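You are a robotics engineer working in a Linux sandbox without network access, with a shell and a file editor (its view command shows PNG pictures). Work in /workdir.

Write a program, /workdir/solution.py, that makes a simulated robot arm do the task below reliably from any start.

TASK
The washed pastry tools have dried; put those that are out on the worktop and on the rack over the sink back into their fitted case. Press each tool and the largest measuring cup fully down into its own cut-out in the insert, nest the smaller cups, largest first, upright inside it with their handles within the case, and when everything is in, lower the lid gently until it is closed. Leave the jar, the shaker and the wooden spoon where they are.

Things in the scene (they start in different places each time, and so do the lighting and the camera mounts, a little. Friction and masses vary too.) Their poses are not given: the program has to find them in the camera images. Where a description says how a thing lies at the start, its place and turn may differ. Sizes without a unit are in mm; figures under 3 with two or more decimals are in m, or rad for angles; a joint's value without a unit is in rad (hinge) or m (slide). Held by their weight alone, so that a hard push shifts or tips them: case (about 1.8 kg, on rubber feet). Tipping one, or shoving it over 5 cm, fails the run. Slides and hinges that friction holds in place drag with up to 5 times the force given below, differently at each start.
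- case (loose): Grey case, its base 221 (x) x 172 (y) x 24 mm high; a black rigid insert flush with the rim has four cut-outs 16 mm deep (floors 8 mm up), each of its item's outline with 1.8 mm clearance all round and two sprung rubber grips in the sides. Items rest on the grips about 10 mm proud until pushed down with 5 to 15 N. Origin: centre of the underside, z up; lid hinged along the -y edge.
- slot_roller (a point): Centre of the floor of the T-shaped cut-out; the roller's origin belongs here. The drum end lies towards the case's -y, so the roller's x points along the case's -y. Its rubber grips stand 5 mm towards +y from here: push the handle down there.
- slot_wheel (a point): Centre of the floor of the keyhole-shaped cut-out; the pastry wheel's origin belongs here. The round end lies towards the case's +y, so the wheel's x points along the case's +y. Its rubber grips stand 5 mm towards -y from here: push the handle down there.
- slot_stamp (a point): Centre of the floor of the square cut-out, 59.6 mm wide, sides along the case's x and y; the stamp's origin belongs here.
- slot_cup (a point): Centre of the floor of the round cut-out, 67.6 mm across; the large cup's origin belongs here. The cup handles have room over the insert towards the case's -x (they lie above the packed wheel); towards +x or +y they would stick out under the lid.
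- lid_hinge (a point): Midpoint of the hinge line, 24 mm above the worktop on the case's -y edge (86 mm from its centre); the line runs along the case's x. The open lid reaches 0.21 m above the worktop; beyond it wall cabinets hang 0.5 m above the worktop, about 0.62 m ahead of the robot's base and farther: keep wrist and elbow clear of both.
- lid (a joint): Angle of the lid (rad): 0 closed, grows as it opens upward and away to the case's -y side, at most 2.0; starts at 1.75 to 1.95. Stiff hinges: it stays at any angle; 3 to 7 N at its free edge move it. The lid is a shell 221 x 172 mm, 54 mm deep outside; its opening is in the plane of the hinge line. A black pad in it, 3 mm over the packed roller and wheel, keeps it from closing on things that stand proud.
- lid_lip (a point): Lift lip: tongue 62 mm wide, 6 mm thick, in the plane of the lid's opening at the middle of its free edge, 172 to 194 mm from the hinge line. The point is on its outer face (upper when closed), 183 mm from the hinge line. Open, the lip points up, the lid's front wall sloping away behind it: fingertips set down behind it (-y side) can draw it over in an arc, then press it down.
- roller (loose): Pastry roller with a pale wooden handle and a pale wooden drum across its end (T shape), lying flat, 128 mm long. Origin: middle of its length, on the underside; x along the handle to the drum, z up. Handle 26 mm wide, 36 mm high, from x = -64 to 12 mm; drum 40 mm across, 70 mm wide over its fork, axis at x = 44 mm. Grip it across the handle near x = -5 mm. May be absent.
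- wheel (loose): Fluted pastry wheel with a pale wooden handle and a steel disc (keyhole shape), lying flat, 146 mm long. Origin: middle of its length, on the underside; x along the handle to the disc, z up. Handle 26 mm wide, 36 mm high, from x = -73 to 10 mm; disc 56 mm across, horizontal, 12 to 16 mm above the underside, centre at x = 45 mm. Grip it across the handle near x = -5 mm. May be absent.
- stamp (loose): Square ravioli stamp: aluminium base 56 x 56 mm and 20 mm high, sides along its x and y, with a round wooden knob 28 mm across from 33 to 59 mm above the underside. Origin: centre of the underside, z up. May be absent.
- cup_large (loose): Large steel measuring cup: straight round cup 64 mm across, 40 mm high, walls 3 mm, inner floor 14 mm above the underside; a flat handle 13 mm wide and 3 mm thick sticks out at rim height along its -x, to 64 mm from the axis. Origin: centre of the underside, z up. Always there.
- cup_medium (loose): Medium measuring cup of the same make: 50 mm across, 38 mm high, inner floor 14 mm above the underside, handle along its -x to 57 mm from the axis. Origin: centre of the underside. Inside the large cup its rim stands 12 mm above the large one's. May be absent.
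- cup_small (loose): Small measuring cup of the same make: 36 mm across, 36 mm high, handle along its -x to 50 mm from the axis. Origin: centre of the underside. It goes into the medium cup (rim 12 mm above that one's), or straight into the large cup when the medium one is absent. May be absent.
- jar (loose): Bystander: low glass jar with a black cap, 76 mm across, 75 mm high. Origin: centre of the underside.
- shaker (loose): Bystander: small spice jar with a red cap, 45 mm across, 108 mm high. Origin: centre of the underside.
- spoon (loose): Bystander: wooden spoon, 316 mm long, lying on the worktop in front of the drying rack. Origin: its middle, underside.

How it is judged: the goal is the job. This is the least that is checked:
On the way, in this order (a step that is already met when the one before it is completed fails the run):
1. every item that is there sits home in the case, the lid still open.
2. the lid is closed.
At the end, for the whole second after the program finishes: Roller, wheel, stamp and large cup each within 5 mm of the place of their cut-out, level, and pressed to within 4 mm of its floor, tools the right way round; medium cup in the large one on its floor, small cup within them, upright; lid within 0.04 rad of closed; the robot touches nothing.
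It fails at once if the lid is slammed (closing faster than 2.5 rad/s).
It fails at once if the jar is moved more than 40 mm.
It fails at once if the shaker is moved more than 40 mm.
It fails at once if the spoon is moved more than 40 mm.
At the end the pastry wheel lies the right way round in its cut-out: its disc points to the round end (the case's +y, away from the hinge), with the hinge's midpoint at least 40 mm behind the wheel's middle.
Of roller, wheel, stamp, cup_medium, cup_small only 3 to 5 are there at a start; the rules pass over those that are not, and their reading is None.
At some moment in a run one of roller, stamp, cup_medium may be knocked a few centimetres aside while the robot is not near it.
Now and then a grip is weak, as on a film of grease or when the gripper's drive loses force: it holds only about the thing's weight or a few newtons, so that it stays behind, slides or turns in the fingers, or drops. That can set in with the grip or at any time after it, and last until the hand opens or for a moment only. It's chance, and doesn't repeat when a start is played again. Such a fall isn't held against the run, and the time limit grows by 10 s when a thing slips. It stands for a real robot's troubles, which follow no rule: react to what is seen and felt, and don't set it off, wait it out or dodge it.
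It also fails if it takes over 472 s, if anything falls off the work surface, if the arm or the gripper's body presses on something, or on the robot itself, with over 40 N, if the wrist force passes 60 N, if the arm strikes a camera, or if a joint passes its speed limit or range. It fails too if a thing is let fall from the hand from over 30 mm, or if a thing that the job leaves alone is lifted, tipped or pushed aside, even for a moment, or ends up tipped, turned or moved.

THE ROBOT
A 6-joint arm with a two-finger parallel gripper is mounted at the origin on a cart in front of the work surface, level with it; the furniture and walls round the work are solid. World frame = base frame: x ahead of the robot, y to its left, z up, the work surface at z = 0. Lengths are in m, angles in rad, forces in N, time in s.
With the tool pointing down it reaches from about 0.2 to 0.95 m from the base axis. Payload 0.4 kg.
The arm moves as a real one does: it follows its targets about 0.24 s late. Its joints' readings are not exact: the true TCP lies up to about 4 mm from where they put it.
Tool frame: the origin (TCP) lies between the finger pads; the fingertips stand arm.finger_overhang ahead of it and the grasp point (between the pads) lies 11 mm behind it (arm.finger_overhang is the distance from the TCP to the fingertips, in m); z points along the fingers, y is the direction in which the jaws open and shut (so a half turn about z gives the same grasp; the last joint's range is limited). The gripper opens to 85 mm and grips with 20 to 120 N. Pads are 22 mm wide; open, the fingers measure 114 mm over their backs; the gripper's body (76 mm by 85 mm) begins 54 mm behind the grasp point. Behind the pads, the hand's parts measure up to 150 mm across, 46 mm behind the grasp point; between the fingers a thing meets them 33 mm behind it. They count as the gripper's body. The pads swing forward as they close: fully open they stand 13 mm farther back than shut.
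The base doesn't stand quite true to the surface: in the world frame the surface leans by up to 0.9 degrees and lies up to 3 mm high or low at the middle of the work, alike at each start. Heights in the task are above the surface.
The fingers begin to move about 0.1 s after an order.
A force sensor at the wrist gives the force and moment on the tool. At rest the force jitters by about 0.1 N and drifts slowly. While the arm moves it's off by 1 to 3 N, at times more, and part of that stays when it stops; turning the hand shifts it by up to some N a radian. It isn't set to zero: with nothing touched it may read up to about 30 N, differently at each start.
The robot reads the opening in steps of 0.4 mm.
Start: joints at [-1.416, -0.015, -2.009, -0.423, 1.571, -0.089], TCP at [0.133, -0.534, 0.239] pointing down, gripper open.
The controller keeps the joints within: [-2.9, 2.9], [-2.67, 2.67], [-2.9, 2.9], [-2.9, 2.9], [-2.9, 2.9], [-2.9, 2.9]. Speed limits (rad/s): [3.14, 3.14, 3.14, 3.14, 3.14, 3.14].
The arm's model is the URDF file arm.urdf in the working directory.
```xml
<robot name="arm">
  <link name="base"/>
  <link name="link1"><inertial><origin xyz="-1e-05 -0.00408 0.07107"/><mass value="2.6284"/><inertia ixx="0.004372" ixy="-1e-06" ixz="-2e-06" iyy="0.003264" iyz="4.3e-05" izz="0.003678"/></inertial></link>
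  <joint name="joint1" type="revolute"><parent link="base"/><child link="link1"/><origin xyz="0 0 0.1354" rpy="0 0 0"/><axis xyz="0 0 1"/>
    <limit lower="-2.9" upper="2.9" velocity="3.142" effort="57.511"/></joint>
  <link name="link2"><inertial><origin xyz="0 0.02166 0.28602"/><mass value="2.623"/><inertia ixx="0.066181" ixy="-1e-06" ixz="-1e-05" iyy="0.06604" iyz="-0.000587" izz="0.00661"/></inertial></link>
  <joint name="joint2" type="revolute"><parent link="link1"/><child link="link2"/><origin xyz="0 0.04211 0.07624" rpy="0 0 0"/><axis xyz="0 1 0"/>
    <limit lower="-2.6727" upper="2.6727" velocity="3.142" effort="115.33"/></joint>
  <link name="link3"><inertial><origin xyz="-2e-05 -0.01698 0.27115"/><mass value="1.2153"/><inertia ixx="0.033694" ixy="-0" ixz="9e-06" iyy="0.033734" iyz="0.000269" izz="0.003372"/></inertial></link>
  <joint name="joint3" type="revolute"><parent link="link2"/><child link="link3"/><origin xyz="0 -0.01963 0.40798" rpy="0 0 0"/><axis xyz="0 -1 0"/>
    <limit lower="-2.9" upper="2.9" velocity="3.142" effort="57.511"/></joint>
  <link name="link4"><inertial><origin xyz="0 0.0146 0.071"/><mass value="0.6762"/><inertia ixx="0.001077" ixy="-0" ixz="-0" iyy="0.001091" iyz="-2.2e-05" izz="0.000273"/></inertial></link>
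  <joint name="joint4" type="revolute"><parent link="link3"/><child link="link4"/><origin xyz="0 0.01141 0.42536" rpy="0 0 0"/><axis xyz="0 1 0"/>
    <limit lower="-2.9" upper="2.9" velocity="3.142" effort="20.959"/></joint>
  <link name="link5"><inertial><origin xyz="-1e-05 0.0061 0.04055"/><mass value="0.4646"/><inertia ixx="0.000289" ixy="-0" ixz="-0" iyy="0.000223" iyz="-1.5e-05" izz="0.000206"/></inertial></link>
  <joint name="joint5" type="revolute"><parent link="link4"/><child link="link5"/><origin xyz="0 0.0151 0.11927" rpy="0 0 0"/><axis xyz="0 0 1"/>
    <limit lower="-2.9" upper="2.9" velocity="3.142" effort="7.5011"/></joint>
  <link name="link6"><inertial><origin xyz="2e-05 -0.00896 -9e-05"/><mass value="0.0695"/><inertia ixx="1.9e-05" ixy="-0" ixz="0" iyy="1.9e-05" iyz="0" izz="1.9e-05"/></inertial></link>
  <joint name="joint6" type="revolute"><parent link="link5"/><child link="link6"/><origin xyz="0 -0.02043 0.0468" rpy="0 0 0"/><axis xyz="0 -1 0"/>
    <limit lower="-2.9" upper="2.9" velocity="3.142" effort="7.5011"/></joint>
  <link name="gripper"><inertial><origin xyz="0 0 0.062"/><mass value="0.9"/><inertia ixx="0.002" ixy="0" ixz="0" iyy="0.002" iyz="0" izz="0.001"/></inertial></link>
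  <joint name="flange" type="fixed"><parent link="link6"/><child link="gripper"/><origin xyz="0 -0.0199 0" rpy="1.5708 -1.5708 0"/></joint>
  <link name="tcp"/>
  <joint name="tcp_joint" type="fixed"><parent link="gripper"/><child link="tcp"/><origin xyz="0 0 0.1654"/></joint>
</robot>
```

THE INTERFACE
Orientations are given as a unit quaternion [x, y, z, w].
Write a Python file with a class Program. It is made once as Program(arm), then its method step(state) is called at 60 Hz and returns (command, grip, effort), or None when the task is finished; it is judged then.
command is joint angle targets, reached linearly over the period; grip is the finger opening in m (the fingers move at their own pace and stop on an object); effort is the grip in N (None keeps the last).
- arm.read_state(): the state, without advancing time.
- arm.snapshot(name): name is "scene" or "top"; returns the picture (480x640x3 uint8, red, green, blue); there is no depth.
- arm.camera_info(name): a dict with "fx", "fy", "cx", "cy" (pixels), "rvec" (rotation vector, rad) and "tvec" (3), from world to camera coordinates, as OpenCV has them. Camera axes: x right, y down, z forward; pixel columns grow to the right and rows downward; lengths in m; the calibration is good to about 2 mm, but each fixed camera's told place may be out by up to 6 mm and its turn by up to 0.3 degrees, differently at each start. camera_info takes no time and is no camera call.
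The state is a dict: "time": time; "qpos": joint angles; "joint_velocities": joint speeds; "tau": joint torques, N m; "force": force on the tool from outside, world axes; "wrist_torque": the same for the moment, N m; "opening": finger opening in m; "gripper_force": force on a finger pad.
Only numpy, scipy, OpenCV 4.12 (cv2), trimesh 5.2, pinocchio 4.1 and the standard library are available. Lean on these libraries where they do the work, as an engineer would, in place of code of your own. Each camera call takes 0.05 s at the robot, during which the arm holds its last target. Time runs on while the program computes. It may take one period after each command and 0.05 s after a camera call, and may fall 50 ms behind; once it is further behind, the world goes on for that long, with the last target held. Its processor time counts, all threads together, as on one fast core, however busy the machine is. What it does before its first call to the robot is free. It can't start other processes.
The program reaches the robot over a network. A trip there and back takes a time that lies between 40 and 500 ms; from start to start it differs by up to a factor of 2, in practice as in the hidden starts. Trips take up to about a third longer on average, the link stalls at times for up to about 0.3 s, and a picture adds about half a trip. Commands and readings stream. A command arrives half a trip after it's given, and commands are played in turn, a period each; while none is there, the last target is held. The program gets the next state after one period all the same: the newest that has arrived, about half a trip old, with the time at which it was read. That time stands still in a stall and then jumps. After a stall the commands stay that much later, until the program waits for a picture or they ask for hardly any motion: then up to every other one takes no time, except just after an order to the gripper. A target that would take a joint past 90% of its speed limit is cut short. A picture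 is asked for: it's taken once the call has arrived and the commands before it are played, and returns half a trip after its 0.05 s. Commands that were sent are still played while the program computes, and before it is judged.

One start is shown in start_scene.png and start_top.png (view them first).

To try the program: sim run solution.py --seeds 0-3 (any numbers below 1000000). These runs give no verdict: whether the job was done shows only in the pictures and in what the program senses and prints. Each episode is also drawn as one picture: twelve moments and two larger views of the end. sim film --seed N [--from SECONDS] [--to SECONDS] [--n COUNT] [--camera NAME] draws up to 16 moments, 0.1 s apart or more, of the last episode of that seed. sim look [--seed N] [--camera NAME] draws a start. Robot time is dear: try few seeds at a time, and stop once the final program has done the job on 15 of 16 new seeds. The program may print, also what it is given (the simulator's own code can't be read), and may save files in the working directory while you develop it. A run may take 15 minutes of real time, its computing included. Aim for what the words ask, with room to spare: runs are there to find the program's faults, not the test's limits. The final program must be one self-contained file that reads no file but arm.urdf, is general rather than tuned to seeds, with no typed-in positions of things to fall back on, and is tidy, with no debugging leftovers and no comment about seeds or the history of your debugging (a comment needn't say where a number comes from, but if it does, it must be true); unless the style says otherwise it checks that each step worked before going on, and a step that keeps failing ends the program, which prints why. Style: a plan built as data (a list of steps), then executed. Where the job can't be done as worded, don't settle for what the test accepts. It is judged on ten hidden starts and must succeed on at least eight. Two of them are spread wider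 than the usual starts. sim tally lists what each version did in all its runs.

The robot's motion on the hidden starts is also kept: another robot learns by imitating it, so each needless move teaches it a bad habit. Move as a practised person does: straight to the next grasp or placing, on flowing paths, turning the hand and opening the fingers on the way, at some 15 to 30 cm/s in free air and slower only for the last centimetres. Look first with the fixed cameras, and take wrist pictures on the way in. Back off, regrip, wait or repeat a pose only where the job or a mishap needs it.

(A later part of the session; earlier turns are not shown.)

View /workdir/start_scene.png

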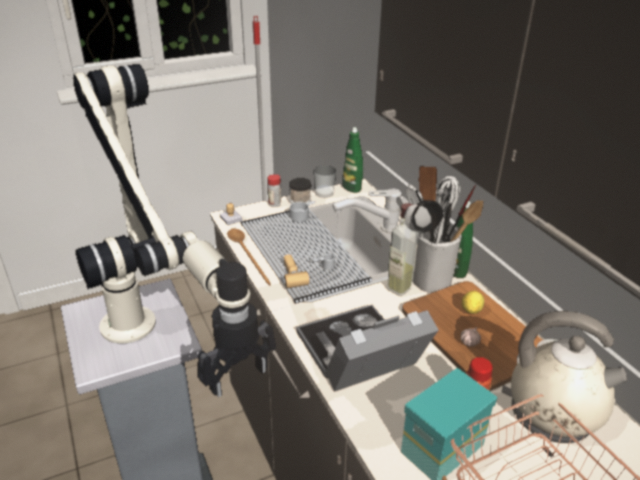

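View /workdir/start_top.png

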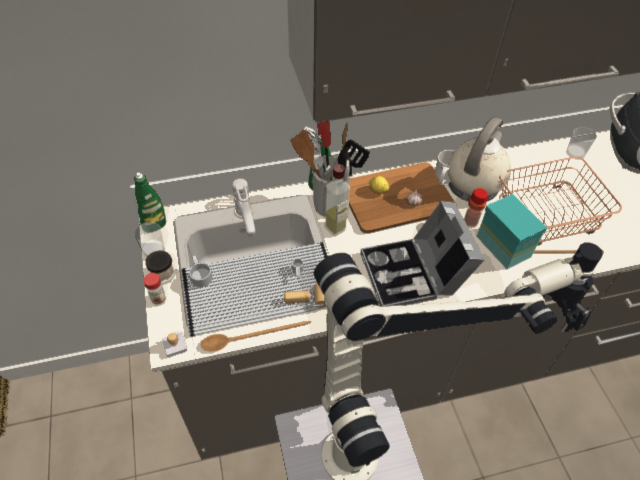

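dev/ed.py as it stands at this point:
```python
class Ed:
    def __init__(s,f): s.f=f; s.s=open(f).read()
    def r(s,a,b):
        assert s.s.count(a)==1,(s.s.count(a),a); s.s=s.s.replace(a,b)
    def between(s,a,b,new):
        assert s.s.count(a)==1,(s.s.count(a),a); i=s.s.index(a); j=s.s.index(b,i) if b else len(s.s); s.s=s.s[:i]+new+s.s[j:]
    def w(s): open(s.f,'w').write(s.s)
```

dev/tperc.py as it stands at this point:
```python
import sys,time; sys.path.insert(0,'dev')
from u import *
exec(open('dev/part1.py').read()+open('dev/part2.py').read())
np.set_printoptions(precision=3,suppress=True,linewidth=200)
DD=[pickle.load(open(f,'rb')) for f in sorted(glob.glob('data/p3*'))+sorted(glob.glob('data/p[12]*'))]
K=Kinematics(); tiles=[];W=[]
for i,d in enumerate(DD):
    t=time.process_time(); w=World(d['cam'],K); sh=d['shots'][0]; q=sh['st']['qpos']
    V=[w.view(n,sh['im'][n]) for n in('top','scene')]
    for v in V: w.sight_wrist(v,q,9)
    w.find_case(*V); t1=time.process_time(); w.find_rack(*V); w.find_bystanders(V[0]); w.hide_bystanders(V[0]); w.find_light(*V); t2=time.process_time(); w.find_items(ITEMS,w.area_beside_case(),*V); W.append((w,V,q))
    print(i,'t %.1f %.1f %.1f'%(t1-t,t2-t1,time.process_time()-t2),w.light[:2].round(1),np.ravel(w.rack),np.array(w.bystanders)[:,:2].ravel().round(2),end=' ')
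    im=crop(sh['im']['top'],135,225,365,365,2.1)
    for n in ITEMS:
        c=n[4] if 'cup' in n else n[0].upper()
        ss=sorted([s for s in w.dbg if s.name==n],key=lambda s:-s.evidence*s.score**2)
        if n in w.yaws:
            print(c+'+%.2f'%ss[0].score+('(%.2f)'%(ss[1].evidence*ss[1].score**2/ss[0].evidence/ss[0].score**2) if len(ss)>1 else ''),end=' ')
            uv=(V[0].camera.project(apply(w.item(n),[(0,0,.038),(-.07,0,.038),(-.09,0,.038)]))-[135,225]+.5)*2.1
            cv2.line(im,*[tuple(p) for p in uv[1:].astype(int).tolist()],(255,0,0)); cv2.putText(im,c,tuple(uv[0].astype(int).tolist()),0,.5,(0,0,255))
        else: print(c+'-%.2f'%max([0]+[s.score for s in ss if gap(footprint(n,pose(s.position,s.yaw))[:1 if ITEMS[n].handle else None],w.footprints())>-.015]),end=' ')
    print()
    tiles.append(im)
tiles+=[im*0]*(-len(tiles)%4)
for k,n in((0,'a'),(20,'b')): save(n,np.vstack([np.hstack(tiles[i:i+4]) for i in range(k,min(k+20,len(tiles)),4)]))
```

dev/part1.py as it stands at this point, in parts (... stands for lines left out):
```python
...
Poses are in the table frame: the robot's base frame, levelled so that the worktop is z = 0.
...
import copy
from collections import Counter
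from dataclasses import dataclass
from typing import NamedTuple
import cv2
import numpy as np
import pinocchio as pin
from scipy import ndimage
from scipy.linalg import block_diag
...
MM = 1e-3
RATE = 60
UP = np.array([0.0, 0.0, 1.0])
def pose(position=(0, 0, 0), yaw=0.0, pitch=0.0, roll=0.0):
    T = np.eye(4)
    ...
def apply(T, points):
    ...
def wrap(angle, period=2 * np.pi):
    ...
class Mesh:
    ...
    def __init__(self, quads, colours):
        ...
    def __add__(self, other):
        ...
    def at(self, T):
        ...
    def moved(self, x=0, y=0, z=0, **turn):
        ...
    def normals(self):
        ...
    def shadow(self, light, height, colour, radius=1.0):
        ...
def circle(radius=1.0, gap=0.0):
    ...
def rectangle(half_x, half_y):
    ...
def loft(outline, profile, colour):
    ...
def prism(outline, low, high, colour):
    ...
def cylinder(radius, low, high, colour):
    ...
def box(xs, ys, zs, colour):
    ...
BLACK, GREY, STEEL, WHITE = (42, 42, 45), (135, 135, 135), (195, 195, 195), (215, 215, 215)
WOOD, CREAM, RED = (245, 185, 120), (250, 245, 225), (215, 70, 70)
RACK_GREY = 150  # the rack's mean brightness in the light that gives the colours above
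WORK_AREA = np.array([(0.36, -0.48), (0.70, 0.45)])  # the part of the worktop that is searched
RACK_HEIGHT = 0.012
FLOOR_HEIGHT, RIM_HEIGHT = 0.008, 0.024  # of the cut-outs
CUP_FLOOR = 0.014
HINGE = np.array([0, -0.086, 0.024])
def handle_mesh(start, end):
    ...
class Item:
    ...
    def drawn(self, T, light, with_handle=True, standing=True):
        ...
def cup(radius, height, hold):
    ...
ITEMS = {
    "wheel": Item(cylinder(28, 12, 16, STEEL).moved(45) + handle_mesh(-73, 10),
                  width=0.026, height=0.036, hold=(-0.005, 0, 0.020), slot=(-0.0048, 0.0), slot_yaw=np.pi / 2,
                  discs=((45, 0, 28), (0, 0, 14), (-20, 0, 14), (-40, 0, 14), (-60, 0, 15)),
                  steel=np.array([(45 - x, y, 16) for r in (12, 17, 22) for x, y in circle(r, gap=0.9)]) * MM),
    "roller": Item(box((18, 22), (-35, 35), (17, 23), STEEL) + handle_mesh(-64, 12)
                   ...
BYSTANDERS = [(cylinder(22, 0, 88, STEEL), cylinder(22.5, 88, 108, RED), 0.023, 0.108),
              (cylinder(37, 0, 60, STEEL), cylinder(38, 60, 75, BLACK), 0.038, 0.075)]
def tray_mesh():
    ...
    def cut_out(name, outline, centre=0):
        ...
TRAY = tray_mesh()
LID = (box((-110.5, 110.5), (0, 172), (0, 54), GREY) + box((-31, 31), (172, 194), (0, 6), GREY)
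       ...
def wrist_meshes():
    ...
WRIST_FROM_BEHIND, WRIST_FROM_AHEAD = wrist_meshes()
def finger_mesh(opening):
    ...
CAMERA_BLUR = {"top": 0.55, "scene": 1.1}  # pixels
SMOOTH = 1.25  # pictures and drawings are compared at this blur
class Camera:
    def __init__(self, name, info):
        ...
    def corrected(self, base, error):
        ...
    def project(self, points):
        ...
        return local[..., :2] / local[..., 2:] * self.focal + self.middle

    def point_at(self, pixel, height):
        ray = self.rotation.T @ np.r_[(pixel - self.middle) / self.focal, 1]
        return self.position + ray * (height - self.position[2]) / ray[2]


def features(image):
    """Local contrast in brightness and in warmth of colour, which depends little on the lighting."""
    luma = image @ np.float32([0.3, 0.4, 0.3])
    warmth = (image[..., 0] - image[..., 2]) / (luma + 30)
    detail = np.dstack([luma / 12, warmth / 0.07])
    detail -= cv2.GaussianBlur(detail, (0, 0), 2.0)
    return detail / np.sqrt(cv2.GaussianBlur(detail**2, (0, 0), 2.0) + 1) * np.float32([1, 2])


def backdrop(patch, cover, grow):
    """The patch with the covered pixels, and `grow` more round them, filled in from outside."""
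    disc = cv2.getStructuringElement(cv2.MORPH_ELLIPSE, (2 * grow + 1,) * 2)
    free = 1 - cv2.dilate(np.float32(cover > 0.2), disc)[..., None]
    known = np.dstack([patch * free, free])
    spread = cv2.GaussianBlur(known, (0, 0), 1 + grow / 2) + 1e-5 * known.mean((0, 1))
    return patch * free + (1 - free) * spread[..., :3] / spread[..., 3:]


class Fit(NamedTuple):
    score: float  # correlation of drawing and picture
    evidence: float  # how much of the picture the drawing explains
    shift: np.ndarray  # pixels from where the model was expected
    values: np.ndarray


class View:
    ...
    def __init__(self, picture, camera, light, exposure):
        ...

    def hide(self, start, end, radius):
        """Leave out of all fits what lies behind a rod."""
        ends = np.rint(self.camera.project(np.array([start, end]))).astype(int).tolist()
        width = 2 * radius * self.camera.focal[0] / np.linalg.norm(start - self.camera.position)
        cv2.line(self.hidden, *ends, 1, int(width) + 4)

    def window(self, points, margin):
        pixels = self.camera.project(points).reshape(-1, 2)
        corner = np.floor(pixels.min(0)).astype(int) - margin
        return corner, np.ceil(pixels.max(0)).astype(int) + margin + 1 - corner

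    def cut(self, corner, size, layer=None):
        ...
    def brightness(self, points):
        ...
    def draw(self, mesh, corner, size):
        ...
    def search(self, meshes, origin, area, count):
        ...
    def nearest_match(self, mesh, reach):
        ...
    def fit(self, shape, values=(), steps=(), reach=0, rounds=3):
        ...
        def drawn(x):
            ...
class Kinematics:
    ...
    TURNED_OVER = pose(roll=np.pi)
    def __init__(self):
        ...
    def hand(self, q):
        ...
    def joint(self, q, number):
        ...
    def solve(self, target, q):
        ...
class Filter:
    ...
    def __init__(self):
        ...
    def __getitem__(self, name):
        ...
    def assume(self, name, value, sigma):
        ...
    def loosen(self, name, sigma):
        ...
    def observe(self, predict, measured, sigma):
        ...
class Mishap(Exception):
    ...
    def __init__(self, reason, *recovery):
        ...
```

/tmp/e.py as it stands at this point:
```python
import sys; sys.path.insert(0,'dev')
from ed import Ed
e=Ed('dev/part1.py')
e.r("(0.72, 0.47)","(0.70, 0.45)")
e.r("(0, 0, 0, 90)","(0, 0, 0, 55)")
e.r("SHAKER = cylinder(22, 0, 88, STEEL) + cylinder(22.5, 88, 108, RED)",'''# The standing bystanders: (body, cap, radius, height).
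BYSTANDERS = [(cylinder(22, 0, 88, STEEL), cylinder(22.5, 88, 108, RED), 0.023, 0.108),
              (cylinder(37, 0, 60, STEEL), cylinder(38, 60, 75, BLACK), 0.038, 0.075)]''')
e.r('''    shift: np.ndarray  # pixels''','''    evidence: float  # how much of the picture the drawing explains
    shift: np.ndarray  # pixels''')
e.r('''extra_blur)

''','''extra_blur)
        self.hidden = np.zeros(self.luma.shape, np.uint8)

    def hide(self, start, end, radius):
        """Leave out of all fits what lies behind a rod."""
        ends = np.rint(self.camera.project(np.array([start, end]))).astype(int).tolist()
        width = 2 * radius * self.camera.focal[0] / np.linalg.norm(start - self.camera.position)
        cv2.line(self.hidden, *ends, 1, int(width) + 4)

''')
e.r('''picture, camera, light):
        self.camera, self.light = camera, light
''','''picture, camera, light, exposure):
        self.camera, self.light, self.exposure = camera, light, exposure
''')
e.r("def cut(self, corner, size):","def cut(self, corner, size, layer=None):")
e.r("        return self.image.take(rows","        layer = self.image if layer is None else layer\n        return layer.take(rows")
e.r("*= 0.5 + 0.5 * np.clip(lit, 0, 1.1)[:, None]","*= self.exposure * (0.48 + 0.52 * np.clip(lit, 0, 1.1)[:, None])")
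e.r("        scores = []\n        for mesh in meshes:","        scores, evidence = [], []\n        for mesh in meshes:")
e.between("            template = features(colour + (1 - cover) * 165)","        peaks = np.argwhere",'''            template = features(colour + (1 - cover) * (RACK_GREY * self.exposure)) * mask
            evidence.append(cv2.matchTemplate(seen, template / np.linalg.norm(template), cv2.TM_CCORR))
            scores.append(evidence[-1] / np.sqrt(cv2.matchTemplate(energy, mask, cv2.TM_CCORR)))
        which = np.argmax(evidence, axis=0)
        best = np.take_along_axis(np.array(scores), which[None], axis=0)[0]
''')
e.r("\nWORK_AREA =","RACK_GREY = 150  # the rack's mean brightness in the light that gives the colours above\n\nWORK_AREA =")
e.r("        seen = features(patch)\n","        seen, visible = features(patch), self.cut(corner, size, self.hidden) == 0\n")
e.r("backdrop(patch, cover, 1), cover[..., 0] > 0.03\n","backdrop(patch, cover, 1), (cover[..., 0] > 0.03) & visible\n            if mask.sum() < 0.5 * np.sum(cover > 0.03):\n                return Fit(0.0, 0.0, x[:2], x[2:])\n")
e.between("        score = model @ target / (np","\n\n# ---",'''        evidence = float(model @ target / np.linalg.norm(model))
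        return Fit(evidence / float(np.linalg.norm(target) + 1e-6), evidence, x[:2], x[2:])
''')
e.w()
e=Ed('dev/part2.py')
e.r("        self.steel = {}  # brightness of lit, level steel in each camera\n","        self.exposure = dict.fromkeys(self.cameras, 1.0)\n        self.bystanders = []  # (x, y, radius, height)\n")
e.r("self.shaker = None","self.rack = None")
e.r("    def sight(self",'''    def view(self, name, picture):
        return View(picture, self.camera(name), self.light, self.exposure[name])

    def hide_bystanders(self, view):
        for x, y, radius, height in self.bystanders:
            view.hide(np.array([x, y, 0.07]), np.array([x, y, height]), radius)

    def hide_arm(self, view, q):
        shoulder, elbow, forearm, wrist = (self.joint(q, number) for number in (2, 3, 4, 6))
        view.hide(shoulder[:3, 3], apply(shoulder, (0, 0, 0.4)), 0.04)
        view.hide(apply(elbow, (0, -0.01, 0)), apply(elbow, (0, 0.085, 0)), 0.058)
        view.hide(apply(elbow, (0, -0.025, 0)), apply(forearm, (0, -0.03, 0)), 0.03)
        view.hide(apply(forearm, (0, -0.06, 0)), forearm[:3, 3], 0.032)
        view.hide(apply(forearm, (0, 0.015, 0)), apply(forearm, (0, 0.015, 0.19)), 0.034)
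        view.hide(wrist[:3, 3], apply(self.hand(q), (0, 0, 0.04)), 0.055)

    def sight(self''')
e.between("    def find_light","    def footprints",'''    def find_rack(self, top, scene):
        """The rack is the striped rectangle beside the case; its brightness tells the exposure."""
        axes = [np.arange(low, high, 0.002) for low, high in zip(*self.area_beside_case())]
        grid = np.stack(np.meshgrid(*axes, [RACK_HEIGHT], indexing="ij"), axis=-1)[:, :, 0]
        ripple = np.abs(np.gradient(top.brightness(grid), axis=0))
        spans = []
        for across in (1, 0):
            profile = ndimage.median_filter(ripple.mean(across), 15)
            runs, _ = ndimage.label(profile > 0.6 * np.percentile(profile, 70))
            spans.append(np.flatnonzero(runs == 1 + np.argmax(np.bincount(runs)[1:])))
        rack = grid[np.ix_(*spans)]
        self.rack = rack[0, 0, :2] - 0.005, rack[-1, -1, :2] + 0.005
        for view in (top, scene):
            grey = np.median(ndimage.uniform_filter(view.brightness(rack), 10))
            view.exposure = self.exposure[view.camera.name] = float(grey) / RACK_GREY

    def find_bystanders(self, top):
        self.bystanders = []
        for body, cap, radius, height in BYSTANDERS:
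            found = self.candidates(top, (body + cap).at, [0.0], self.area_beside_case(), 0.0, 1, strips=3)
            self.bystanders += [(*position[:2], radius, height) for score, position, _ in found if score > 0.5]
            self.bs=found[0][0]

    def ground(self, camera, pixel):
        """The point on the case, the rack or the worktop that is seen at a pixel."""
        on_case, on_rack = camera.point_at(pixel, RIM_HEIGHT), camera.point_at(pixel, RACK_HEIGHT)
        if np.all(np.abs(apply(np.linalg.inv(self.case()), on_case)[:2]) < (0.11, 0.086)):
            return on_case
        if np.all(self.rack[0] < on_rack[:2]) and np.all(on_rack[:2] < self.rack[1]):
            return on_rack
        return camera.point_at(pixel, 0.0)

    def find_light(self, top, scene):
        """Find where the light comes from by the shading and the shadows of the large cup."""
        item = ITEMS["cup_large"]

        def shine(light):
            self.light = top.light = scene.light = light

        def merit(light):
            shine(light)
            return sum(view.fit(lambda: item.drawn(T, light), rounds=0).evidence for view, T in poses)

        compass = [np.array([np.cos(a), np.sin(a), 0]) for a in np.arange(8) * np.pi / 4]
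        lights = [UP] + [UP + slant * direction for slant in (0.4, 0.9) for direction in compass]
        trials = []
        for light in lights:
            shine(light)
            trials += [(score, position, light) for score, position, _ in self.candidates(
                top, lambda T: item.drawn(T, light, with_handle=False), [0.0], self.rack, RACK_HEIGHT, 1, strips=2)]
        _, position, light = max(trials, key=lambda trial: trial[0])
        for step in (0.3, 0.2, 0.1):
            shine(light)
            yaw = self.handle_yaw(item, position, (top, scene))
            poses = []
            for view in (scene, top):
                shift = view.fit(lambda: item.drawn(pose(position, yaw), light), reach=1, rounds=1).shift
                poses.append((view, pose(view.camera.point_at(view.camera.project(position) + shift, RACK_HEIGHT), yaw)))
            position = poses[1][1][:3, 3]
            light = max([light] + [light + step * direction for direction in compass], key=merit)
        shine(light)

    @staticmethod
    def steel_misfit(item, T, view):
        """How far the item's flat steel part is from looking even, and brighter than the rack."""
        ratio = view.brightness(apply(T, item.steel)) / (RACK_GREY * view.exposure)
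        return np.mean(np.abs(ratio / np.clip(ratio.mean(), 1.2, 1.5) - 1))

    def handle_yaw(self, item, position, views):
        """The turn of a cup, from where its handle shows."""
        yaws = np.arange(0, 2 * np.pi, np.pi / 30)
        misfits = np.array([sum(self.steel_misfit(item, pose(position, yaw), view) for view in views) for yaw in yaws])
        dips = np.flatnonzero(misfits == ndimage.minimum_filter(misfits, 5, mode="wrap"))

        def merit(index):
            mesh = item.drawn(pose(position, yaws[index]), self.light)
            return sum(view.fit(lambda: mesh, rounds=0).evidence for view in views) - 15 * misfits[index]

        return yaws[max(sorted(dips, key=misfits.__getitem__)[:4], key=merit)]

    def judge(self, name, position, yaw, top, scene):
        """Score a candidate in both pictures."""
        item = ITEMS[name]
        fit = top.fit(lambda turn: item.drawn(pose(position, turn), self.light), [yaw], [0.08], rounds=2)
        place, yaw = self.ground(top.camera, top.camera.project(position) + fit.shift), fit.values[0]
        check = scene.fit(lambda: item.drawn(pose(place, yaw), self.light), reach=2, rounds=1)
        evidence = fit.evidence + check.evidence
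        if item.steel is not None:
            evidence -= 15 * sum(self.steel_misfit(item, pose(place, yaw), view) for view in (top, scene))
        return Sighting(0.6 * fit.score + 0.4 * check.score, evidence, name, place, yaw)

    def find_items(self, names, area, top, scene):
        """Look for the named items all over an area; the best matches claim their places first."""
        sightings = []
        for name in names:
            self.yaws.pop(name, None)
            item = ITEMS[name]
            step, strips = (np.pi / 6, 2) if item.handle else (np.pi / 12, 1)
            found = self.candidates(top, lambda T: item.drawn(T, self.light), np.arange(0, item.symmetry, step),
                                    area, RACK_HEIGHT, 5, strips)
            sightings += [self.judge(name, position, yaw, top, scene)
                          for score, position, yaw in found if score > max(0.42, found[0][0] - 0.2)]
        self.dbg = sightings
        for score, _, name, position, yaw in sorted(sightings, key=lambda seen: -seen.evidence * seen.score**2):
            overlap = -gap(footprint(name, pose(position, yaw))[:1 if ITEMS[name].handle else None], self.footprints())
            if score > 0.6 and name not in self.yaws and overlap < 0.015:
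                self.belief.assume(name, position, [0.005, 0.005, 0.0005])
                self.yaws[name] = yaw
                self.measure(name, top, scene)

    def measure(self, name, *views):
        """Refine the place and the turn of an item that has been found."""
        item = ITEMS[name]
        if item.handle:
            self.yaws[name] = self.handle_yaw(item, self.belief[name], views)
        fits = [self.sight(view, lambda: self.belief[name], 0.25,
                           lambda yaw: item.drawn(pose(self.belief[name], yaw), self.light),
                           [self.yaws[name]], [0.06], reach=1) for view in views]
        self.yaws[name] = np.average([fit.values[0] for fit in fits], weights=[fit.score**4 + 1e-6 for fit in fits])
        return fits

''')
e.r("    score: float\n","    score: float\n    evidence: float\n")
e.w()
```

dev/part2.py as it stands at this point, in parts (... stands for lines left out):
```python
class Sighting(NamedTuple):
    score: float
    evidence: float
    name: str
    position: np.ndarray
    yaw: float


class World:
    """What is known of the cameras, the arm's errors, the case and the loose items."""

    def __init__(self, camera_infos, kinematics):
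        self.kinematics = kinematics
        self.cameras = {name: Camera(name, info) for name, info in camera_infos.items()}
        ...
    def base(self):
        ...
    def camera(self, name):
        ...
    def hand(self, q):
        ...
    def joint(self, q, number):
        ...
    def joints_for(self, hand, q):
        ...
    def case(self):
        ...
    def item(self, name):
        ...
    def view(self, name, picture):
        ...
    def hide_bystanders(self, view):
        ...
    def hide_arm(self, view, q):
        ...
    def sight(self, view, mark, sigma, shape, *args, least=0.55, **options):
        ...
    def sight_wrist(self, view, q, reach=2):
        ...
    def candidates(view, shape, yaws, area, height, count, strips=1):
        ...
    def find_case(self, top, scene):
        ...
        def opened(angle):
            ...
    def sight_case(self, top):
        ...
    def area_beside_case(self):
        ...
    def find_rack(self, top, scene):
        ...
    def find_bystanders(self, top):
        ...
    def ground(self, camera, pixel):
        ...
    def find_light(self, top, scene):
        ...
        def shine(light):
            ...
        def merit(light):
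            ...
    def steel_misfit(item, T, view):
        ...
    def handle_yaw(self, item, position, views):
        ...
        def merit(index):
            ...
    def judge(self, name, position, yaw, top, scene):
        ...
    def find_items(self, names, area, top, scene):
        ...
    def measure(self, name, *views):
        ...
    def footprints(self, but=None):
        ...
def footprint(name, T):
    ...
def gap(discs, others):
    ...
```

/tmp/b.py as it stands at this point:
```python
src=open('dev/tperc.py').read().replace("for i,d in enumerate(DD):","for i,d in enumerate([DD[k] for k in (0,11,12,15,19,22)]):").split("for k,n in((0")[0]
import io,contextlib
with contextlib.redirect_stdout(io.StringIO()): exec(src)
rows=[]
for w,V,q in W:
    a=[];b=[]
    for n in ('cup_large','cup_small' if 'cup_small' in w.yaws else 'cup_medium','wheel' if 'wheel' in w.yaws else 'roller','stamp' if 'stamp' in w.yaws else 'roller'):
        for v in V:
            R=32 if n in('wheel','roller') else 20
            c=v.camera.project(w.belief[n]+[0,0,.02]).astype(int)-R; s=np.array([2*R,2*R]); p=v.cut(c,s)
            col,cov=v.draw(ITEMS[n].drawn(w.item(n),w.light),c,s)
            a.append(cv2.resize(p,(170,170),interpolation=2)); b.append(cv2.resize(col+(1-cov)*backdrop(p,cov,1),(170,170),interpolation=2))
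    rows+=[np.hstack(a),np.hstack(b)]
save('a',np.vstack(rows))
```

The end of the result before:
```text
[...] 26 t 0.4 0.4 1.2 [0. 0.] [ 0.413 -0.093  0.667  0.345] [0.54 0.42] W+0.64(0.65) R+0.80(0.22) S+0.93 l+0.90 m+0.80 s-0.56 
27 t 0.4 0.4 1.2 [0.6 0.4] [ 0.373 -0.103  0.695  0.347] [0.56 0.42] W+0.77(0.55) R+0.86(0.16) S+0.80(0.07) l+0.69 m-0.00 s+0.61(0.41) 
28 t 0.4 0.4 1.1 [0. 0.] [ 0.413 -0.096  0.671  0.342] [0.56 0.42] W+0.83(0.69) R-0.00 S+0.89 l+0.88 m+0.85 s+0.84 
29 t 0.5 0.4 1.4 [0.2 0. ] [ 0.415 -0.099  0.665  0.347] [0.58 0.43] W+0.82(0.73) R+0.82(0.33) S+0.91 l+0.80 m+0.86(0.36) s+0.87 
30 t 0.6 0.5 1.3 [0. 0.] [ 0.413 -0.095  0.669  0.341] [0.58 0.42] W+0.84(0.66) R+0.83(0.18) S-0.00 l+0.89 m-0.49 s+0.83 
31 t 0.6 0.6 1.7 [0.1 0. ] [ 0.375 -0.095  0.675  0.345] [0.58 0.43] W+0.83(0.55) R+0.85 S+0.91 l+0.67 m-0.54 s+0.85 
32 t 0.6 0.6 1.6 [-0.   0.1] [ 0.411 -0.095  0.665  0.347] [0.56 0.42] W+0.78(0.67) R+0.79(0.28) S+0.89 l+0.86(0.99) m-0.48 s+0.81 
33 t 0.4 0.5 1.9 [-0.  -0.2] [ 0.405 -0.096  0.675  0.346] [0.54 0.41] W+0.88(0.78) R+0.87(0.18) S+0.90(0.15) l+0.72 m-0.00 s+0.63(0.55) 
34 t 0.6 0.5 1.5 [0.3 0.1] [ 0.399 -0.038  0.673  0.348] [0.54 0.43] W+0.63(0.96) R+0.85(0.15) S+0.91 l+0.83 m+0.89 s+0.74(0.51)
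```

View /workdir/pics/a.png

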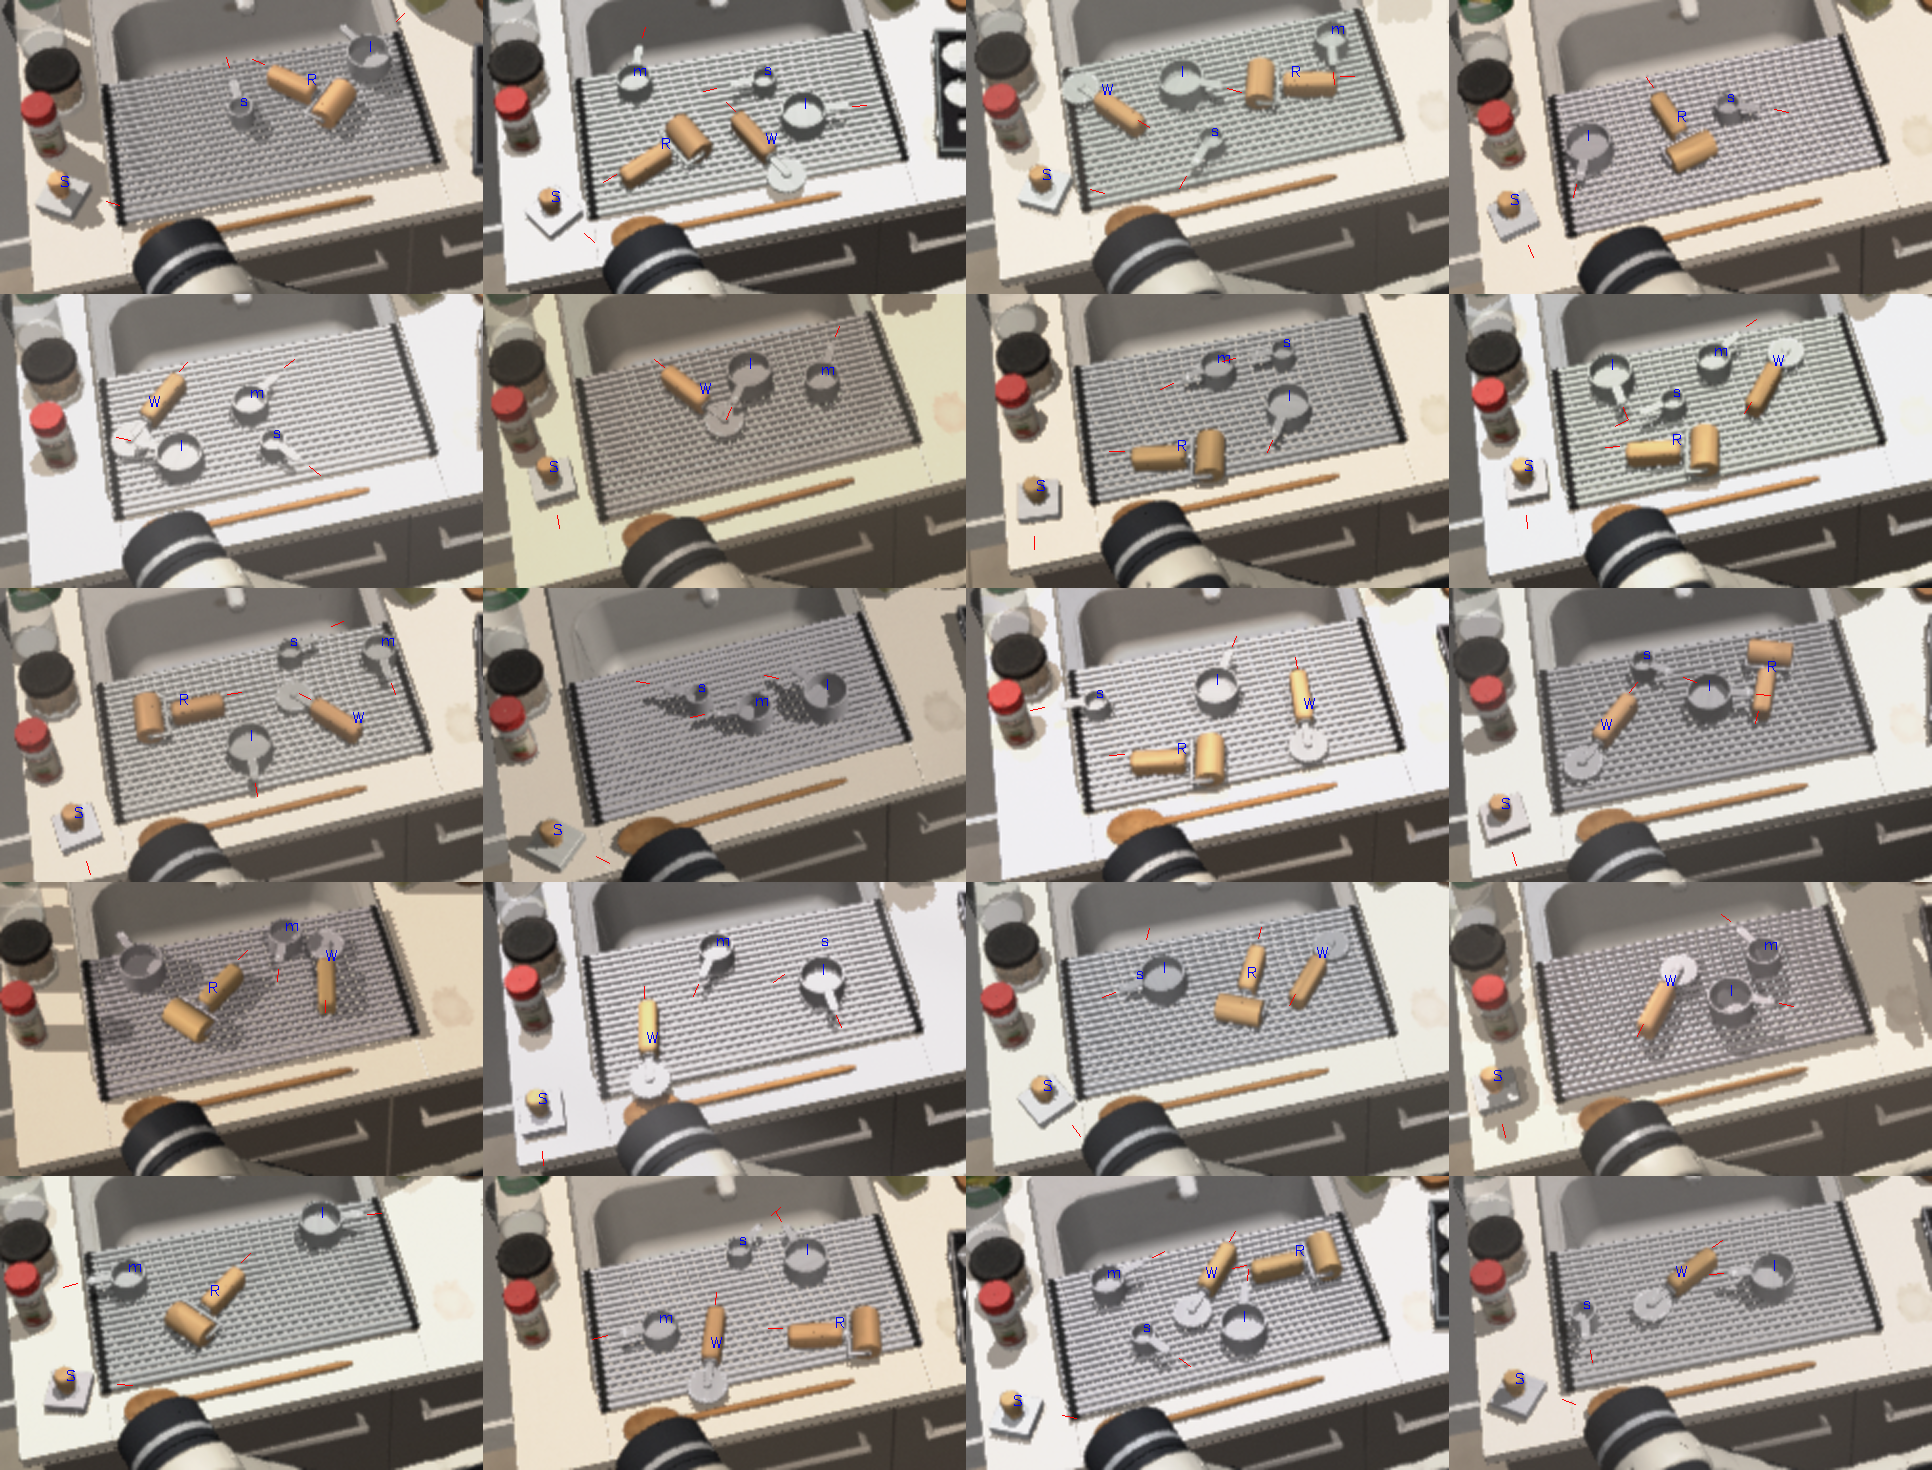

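```bash
cd /workdir; cat > /tmp/e.py <<'E'
import sys; sys.path.insert(0,'dev')
from ed import Ed
e=Ed('dev/part1.py')
e.between("def features","    detail -=",'''def tones(image):
    """Brightness and warmth of colour, each in units of a clear difference."""
    luma = image @ np.float32([0.3, 0.4, 0.3])
    warmth = (image[..., 0] - image[..., 2]) / (luma + 30)
    return np.dstack([luma / 12, warmth / 0.07])


def correlation(a, b):
    return float(np.vdot(a, b) / (np.linalg.norm(a) * np.linalg.norm(b) + 1e-6))


def features(image):
    """Local contrast of the tones, which depends little on the lighting."""
    detail = tones(image)
''')
e.between("        evidence = float(model @ target","\n\n# ---",'''        empty = tones(behind)
        expected, found = (np.tanh((tones(image) - empty)[mask] / 5) for image in (colour + (1 - cover) * behind, patch))
        likeness = correlation(expected, found)
        evidence = float(np.sum(found**2) - np.sum((found - expected)**2))
        return Fit((correlation(model, target) + likeness) / 2, evidence, x[:2], x[2:], evidence/float(np.sum(expected**2)))
''')
e.r("    values: np.ndarray\n","    values: np.ndarray\n    share: float = 0\n")
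e.r("    def window(",'''    def claim(self, mesh):
        """Leave out of all fits what the mesh already explains."""
        (column, row), (width, height) = window = self.window(mesh.quads, 3)
        self.hidden[row:row + height, column:column + width] |= self.draw(mesh, *window)[1][..., 0] > 0.4

    def window(''')
e.w()
e=Ed('dev/part2.py')
e.r("return Sighting(0.6 * fit.score + 0.4 * check.score, evidence, name, place, yaw)","return Sighting(0.6 * fit.score + 0.4 * check.score, evidence, name, place, yaw, (fit.share+check.share)/2)")
e.r("    yaw: float\n","    yaw: float\n    share: float\n")
e.r("for score, _, name, position, yaw in","for score, _, name, position, yaw, share in")
e.r("-seen.evidence * seen.score**2","-seen.evidence")
e.r("score > 0.6 and","score > 0.6 and share>0.2 and")
e.w()
e=Ed('dev/tperc.py')
e.r("-s.evidence*s.score**2","-s.evidence")
e.r("c+'+%.2f'%ss[0].score+('(%.2f)'%(ss[1].evidence*ss[1].score**2/ss[0].evidence/ss[0].score**2)","c+'+%.2f/%.2f/%d'%(ss[0].score,ss[0].share,ss[0].evidence)+('(%d)'%(ss[1].evidence)")
e.r("'-%.2f'%max([0]+[s.score for","'-%.2f/%.2f'%max([(0,0)]+[(s.score,s.share) for")
e.r("'t %.1f %.1f %.1f'%(t1-t,t2-t1,time.process_time()-t2),","");e.r(",np.ravel(w.rack),np.array(w.bystanders)[:,:2].ravel().round(2)","")
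e.w()
E
python3 /tmp/e.py;OMP_NUM_THREADS=1 python3 dev/tperc.py
```

View /workdir/pics/b.png

```text
0 [0.7 1.1] W-0.00/0.00 R+0.90/0.66/878 S+0.83/0.47/233 l-0.00/0.00 m-0.00/0.00 s+0.76/0.24/40 
1 [ 0.1 -0.1] W+0.75/0.55/479(225) R+0.84/0.61/815(-210) S+0.90/0.77/356 l+0.83/0.85/324 m+0.88/1.03/266 s+0.88/1.17/161(138) 
2 [0.2 0. ] W+0.86/0.69/523(282) R+0.87/0.63/828 S+0.90/0.79/339 l+0.89/1.02/365 m+0.78/0.72/188(157) s+0.89/0.87/144 
3 [ 0.1 -0. ] W+0.72/0.67/533(119) R+0.85/0.56/692 S+0.82/0.57/258 l+0.77/0.54/202 m-0.00/0.00 s+0.67/0.43/71(28) 
4 [ 0.1 -0. ] W+0.83/0.68/643(443) R-0.00/0.00 S-0.00/0.00 l+0.92/0.99/459 m+0.89/0.99/256(255) s+0.90/0.90/145 
5 [0.2 0.1] W+0.81/0.46/320(176) R-0.00/0.00 S+0.90/0.69/300 l+0.82/0.53/187 m+0.80/0.56/131 s-0.27/-0.83 
6 [0.1 0.1] W-0.00/0.00 R+0.88/0.74/845(-329) S+0.90/0.69/355 l+0.90/0.88/312 m+0.83/0.95/182 s+0.86/0.99/151(56) 
7 [ 0.3 -0.1] W+0.87/0.79/794(496) R+0.91/0.86/989(-248) S+0.90/0.86/361 l+0.77/0.91/285 m+0.90/1.28/319(162) s+0.78/0.84/118(95) 
8 [ 0.2 -0.1] W+0.81/0.50/417(358) R+0.83/0.56/633 S+0.89/0.70/303 l+0.86/0.69/253 m+0.79/0.74/144 s+0.81/0.78/107(48) 
9 [-0.  -0.7] W-0.59/-0.00 R-0.00/0.00 S+0.78/0.45/166 l-0.61/0.19 m-0.63/0.12 s-0.61/0.07 
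10 [0.1 0.1] W+0.87/0.56/527(263) R+0.88/0.76/912(-342) S-0.24/-0.69 l+0.91/1.04/417 m-0.00/0.00 s+0.88/1.04/185(-101) 
11 [ 0.3 -0.2] W+0.88/0.72/624(326) R+0.90/0.69/893(-123) S+0.89/0.72/387(-160) l+0.76/0.79/227 m-0.00/0.00 s+0.81/0.95/68(-62) 
12 [0.1 0.7] W+0.87/0.45/451(368) R+0.89/0.66/833(-171) S-0.00/0.00 l+0.71/0.41/146(-769) m+0.77/0.36/103(60) s-0.42/-0.48 
13 [0.3 0. ] W+0.87/0.75/732(359) R-0.00/0.00 S+0.86/0.72/394 l+0.93/1.22/529 m+0.92/1.36/313 s-0.00/0.00 
14 [0.1 0.2] W+0.83/0.51/576(472) R+0.88/0.65/876(-438) S+0.90/0.69/347 l+0.85/0.98/340 m-0.00/0.00 s-0.60/0.05 
15 [1.2 0.1] W+0.87/0.66/645(323) R-0.00/0.00 S+0.77/0.46/247 l+0.85/0.63/284 m+0.78/0.65/166 s-0.00/0.00 
16 [ 0.3 -0.3] W-0.00/0.00 R+0.88/0.71/986(-210) S+0.89/0.84/415 l+0.85/1.16/349 m+0.89/1.20/247 s-0.59/-0.02 
17 [0.1 0. ] W+0.81/0.57/588(369) R+0.86/0.78/986(-90) S-0.00/0.00 l+0.87/0.81/307 m+0.84/0.74/230 s+0.87/0.73/105 
18 [ 0.3 -0.1] W+0.85/0.61/531(407) R+0.89/0.68/915 S+0.92/0.72/381 l+0.91/1.08/415 m+0.83/0.95/187 s+0.91/1.04/132 
19 [ 0.2 -0.6] W+0.83/0.52/446(259) R-0.00/0.00 S+0.89/0.87/390 l+0.82/0.79/227 m-0.00/0.00 s+0.75/0.69/56(13) 
20 [0.1 0. ] W+0.89/0.73/651(374) R+0.85/0.60/774(-12) S+0.91/0.70/325 l+0.84/0.96/408 m+0.86/1.09/253 s+0.87/1.09/173 
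21 [ 0.4 -0.1] W-0.00/0.00 R+0.87/0.75/901 S-0.00/0.00 l+0.80/1.02/320 m+0.69/0.63/129(127) s+0.86/1.06/155 
22 [ 0.4 -0.5] W+0.86/0.51/409(216) R+0.88/0.63/902(-397) S+0.85/0.52/250 l+0.67/0.63/222 m+0.77/0.57/99 s+0.80/0.73/75(-69) 
23 [ 0.2 -0.1] W+0.87/0.53/522(198) R+0.90/0.64/759(-180) S+0.87/0.61/225(-171) l+0.88/0.74/261 m-0.00/0.00 s-0.61/0.07 
24 [0.1 0.3] W+0.90/0.68/585(262) R+0.89/0.68/856(-162) S+0.92/0.75/388 l+0.90/0.98/348 m+0.87/0.89/221 s+0.84/0.79/142 
25 [ 0.4 -0.2] W-0.00/0.00 R+0.92/0.83/993 S+0.88/0.70/382 l+0.82/0.84/244 m-0.00/0.00 s+0.79/0.59/73(-39) 
26 [0.1 0. ] W+0.71/0.51/440(67) R+0.86/0.60/692(-374) S+0.93/0.78/398 l+0.90/1.01/448 m+0.84/1.14/242 s+0.68/0.61/93(83) 
27 [0.2 0.8] W+0.86/0.61/506(246) R+0.92/0.81/1041(-346) S+0.91/0.88/503 l+0.77/1.03/318 m-0.00/0.00 s+0.80/0.92/178(42) 
28 [0.1 0.1] W+0.88/0.71/539(275) R-0.00/0.00 S+0.89/0.77/334 l+0.90/1.01/429 m+0.91/1.06/292 s+0.86/0.87/140(105) 
29 [ 0.3 -0.1] W+0.89/0.58/561(433) R+0.89/0.60/810(-215) S+0.90/0.71/292 l+0.83/0.76/324 m+0.88/0.96/211(145) s+0.88/0.87/118 
30 [0.1 0. ] W+0.88/0.73/586(397) R+0.88/0.80/1025(-369) S-0.00/0.00 l+0.90/1.18/442 m-0.00/0.00 s+0.86/1.04/171 
31 [0.2 0. ] W+0.89/0.72/701(432) R+0.90/0.77/1012 S+0.91/0.71/377 l+0.73/0.71/262 m+0.69/0.53/133(89) s+0.87/1.09/134 
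32 [0.1 0.2] W+0.85/0.60/501(305) R+0.86/0.83/1003(-238) S+0.90/0.82/375 l+0.87/0.92/367(365) m-0.00/0.00 s+0.82/0.78/140(91) 
33 [ 0.1 -0.2] W+0.90/0.50/418(312) R+0.91/0.64/823 S+0.91/0.60/285(-193) l+0.79/0.46/184 m-0.00/0.00 s+0.70/0.40/44(-18) 
34 [0.4 0.1] W+0.75/0.62/546(278) R+0.89/0.80/998(-208) S+0.91/0.75/393 l+0.86/1.16/383 m+0.85/1.11/250 s+0.74/0.67/110(44)
```

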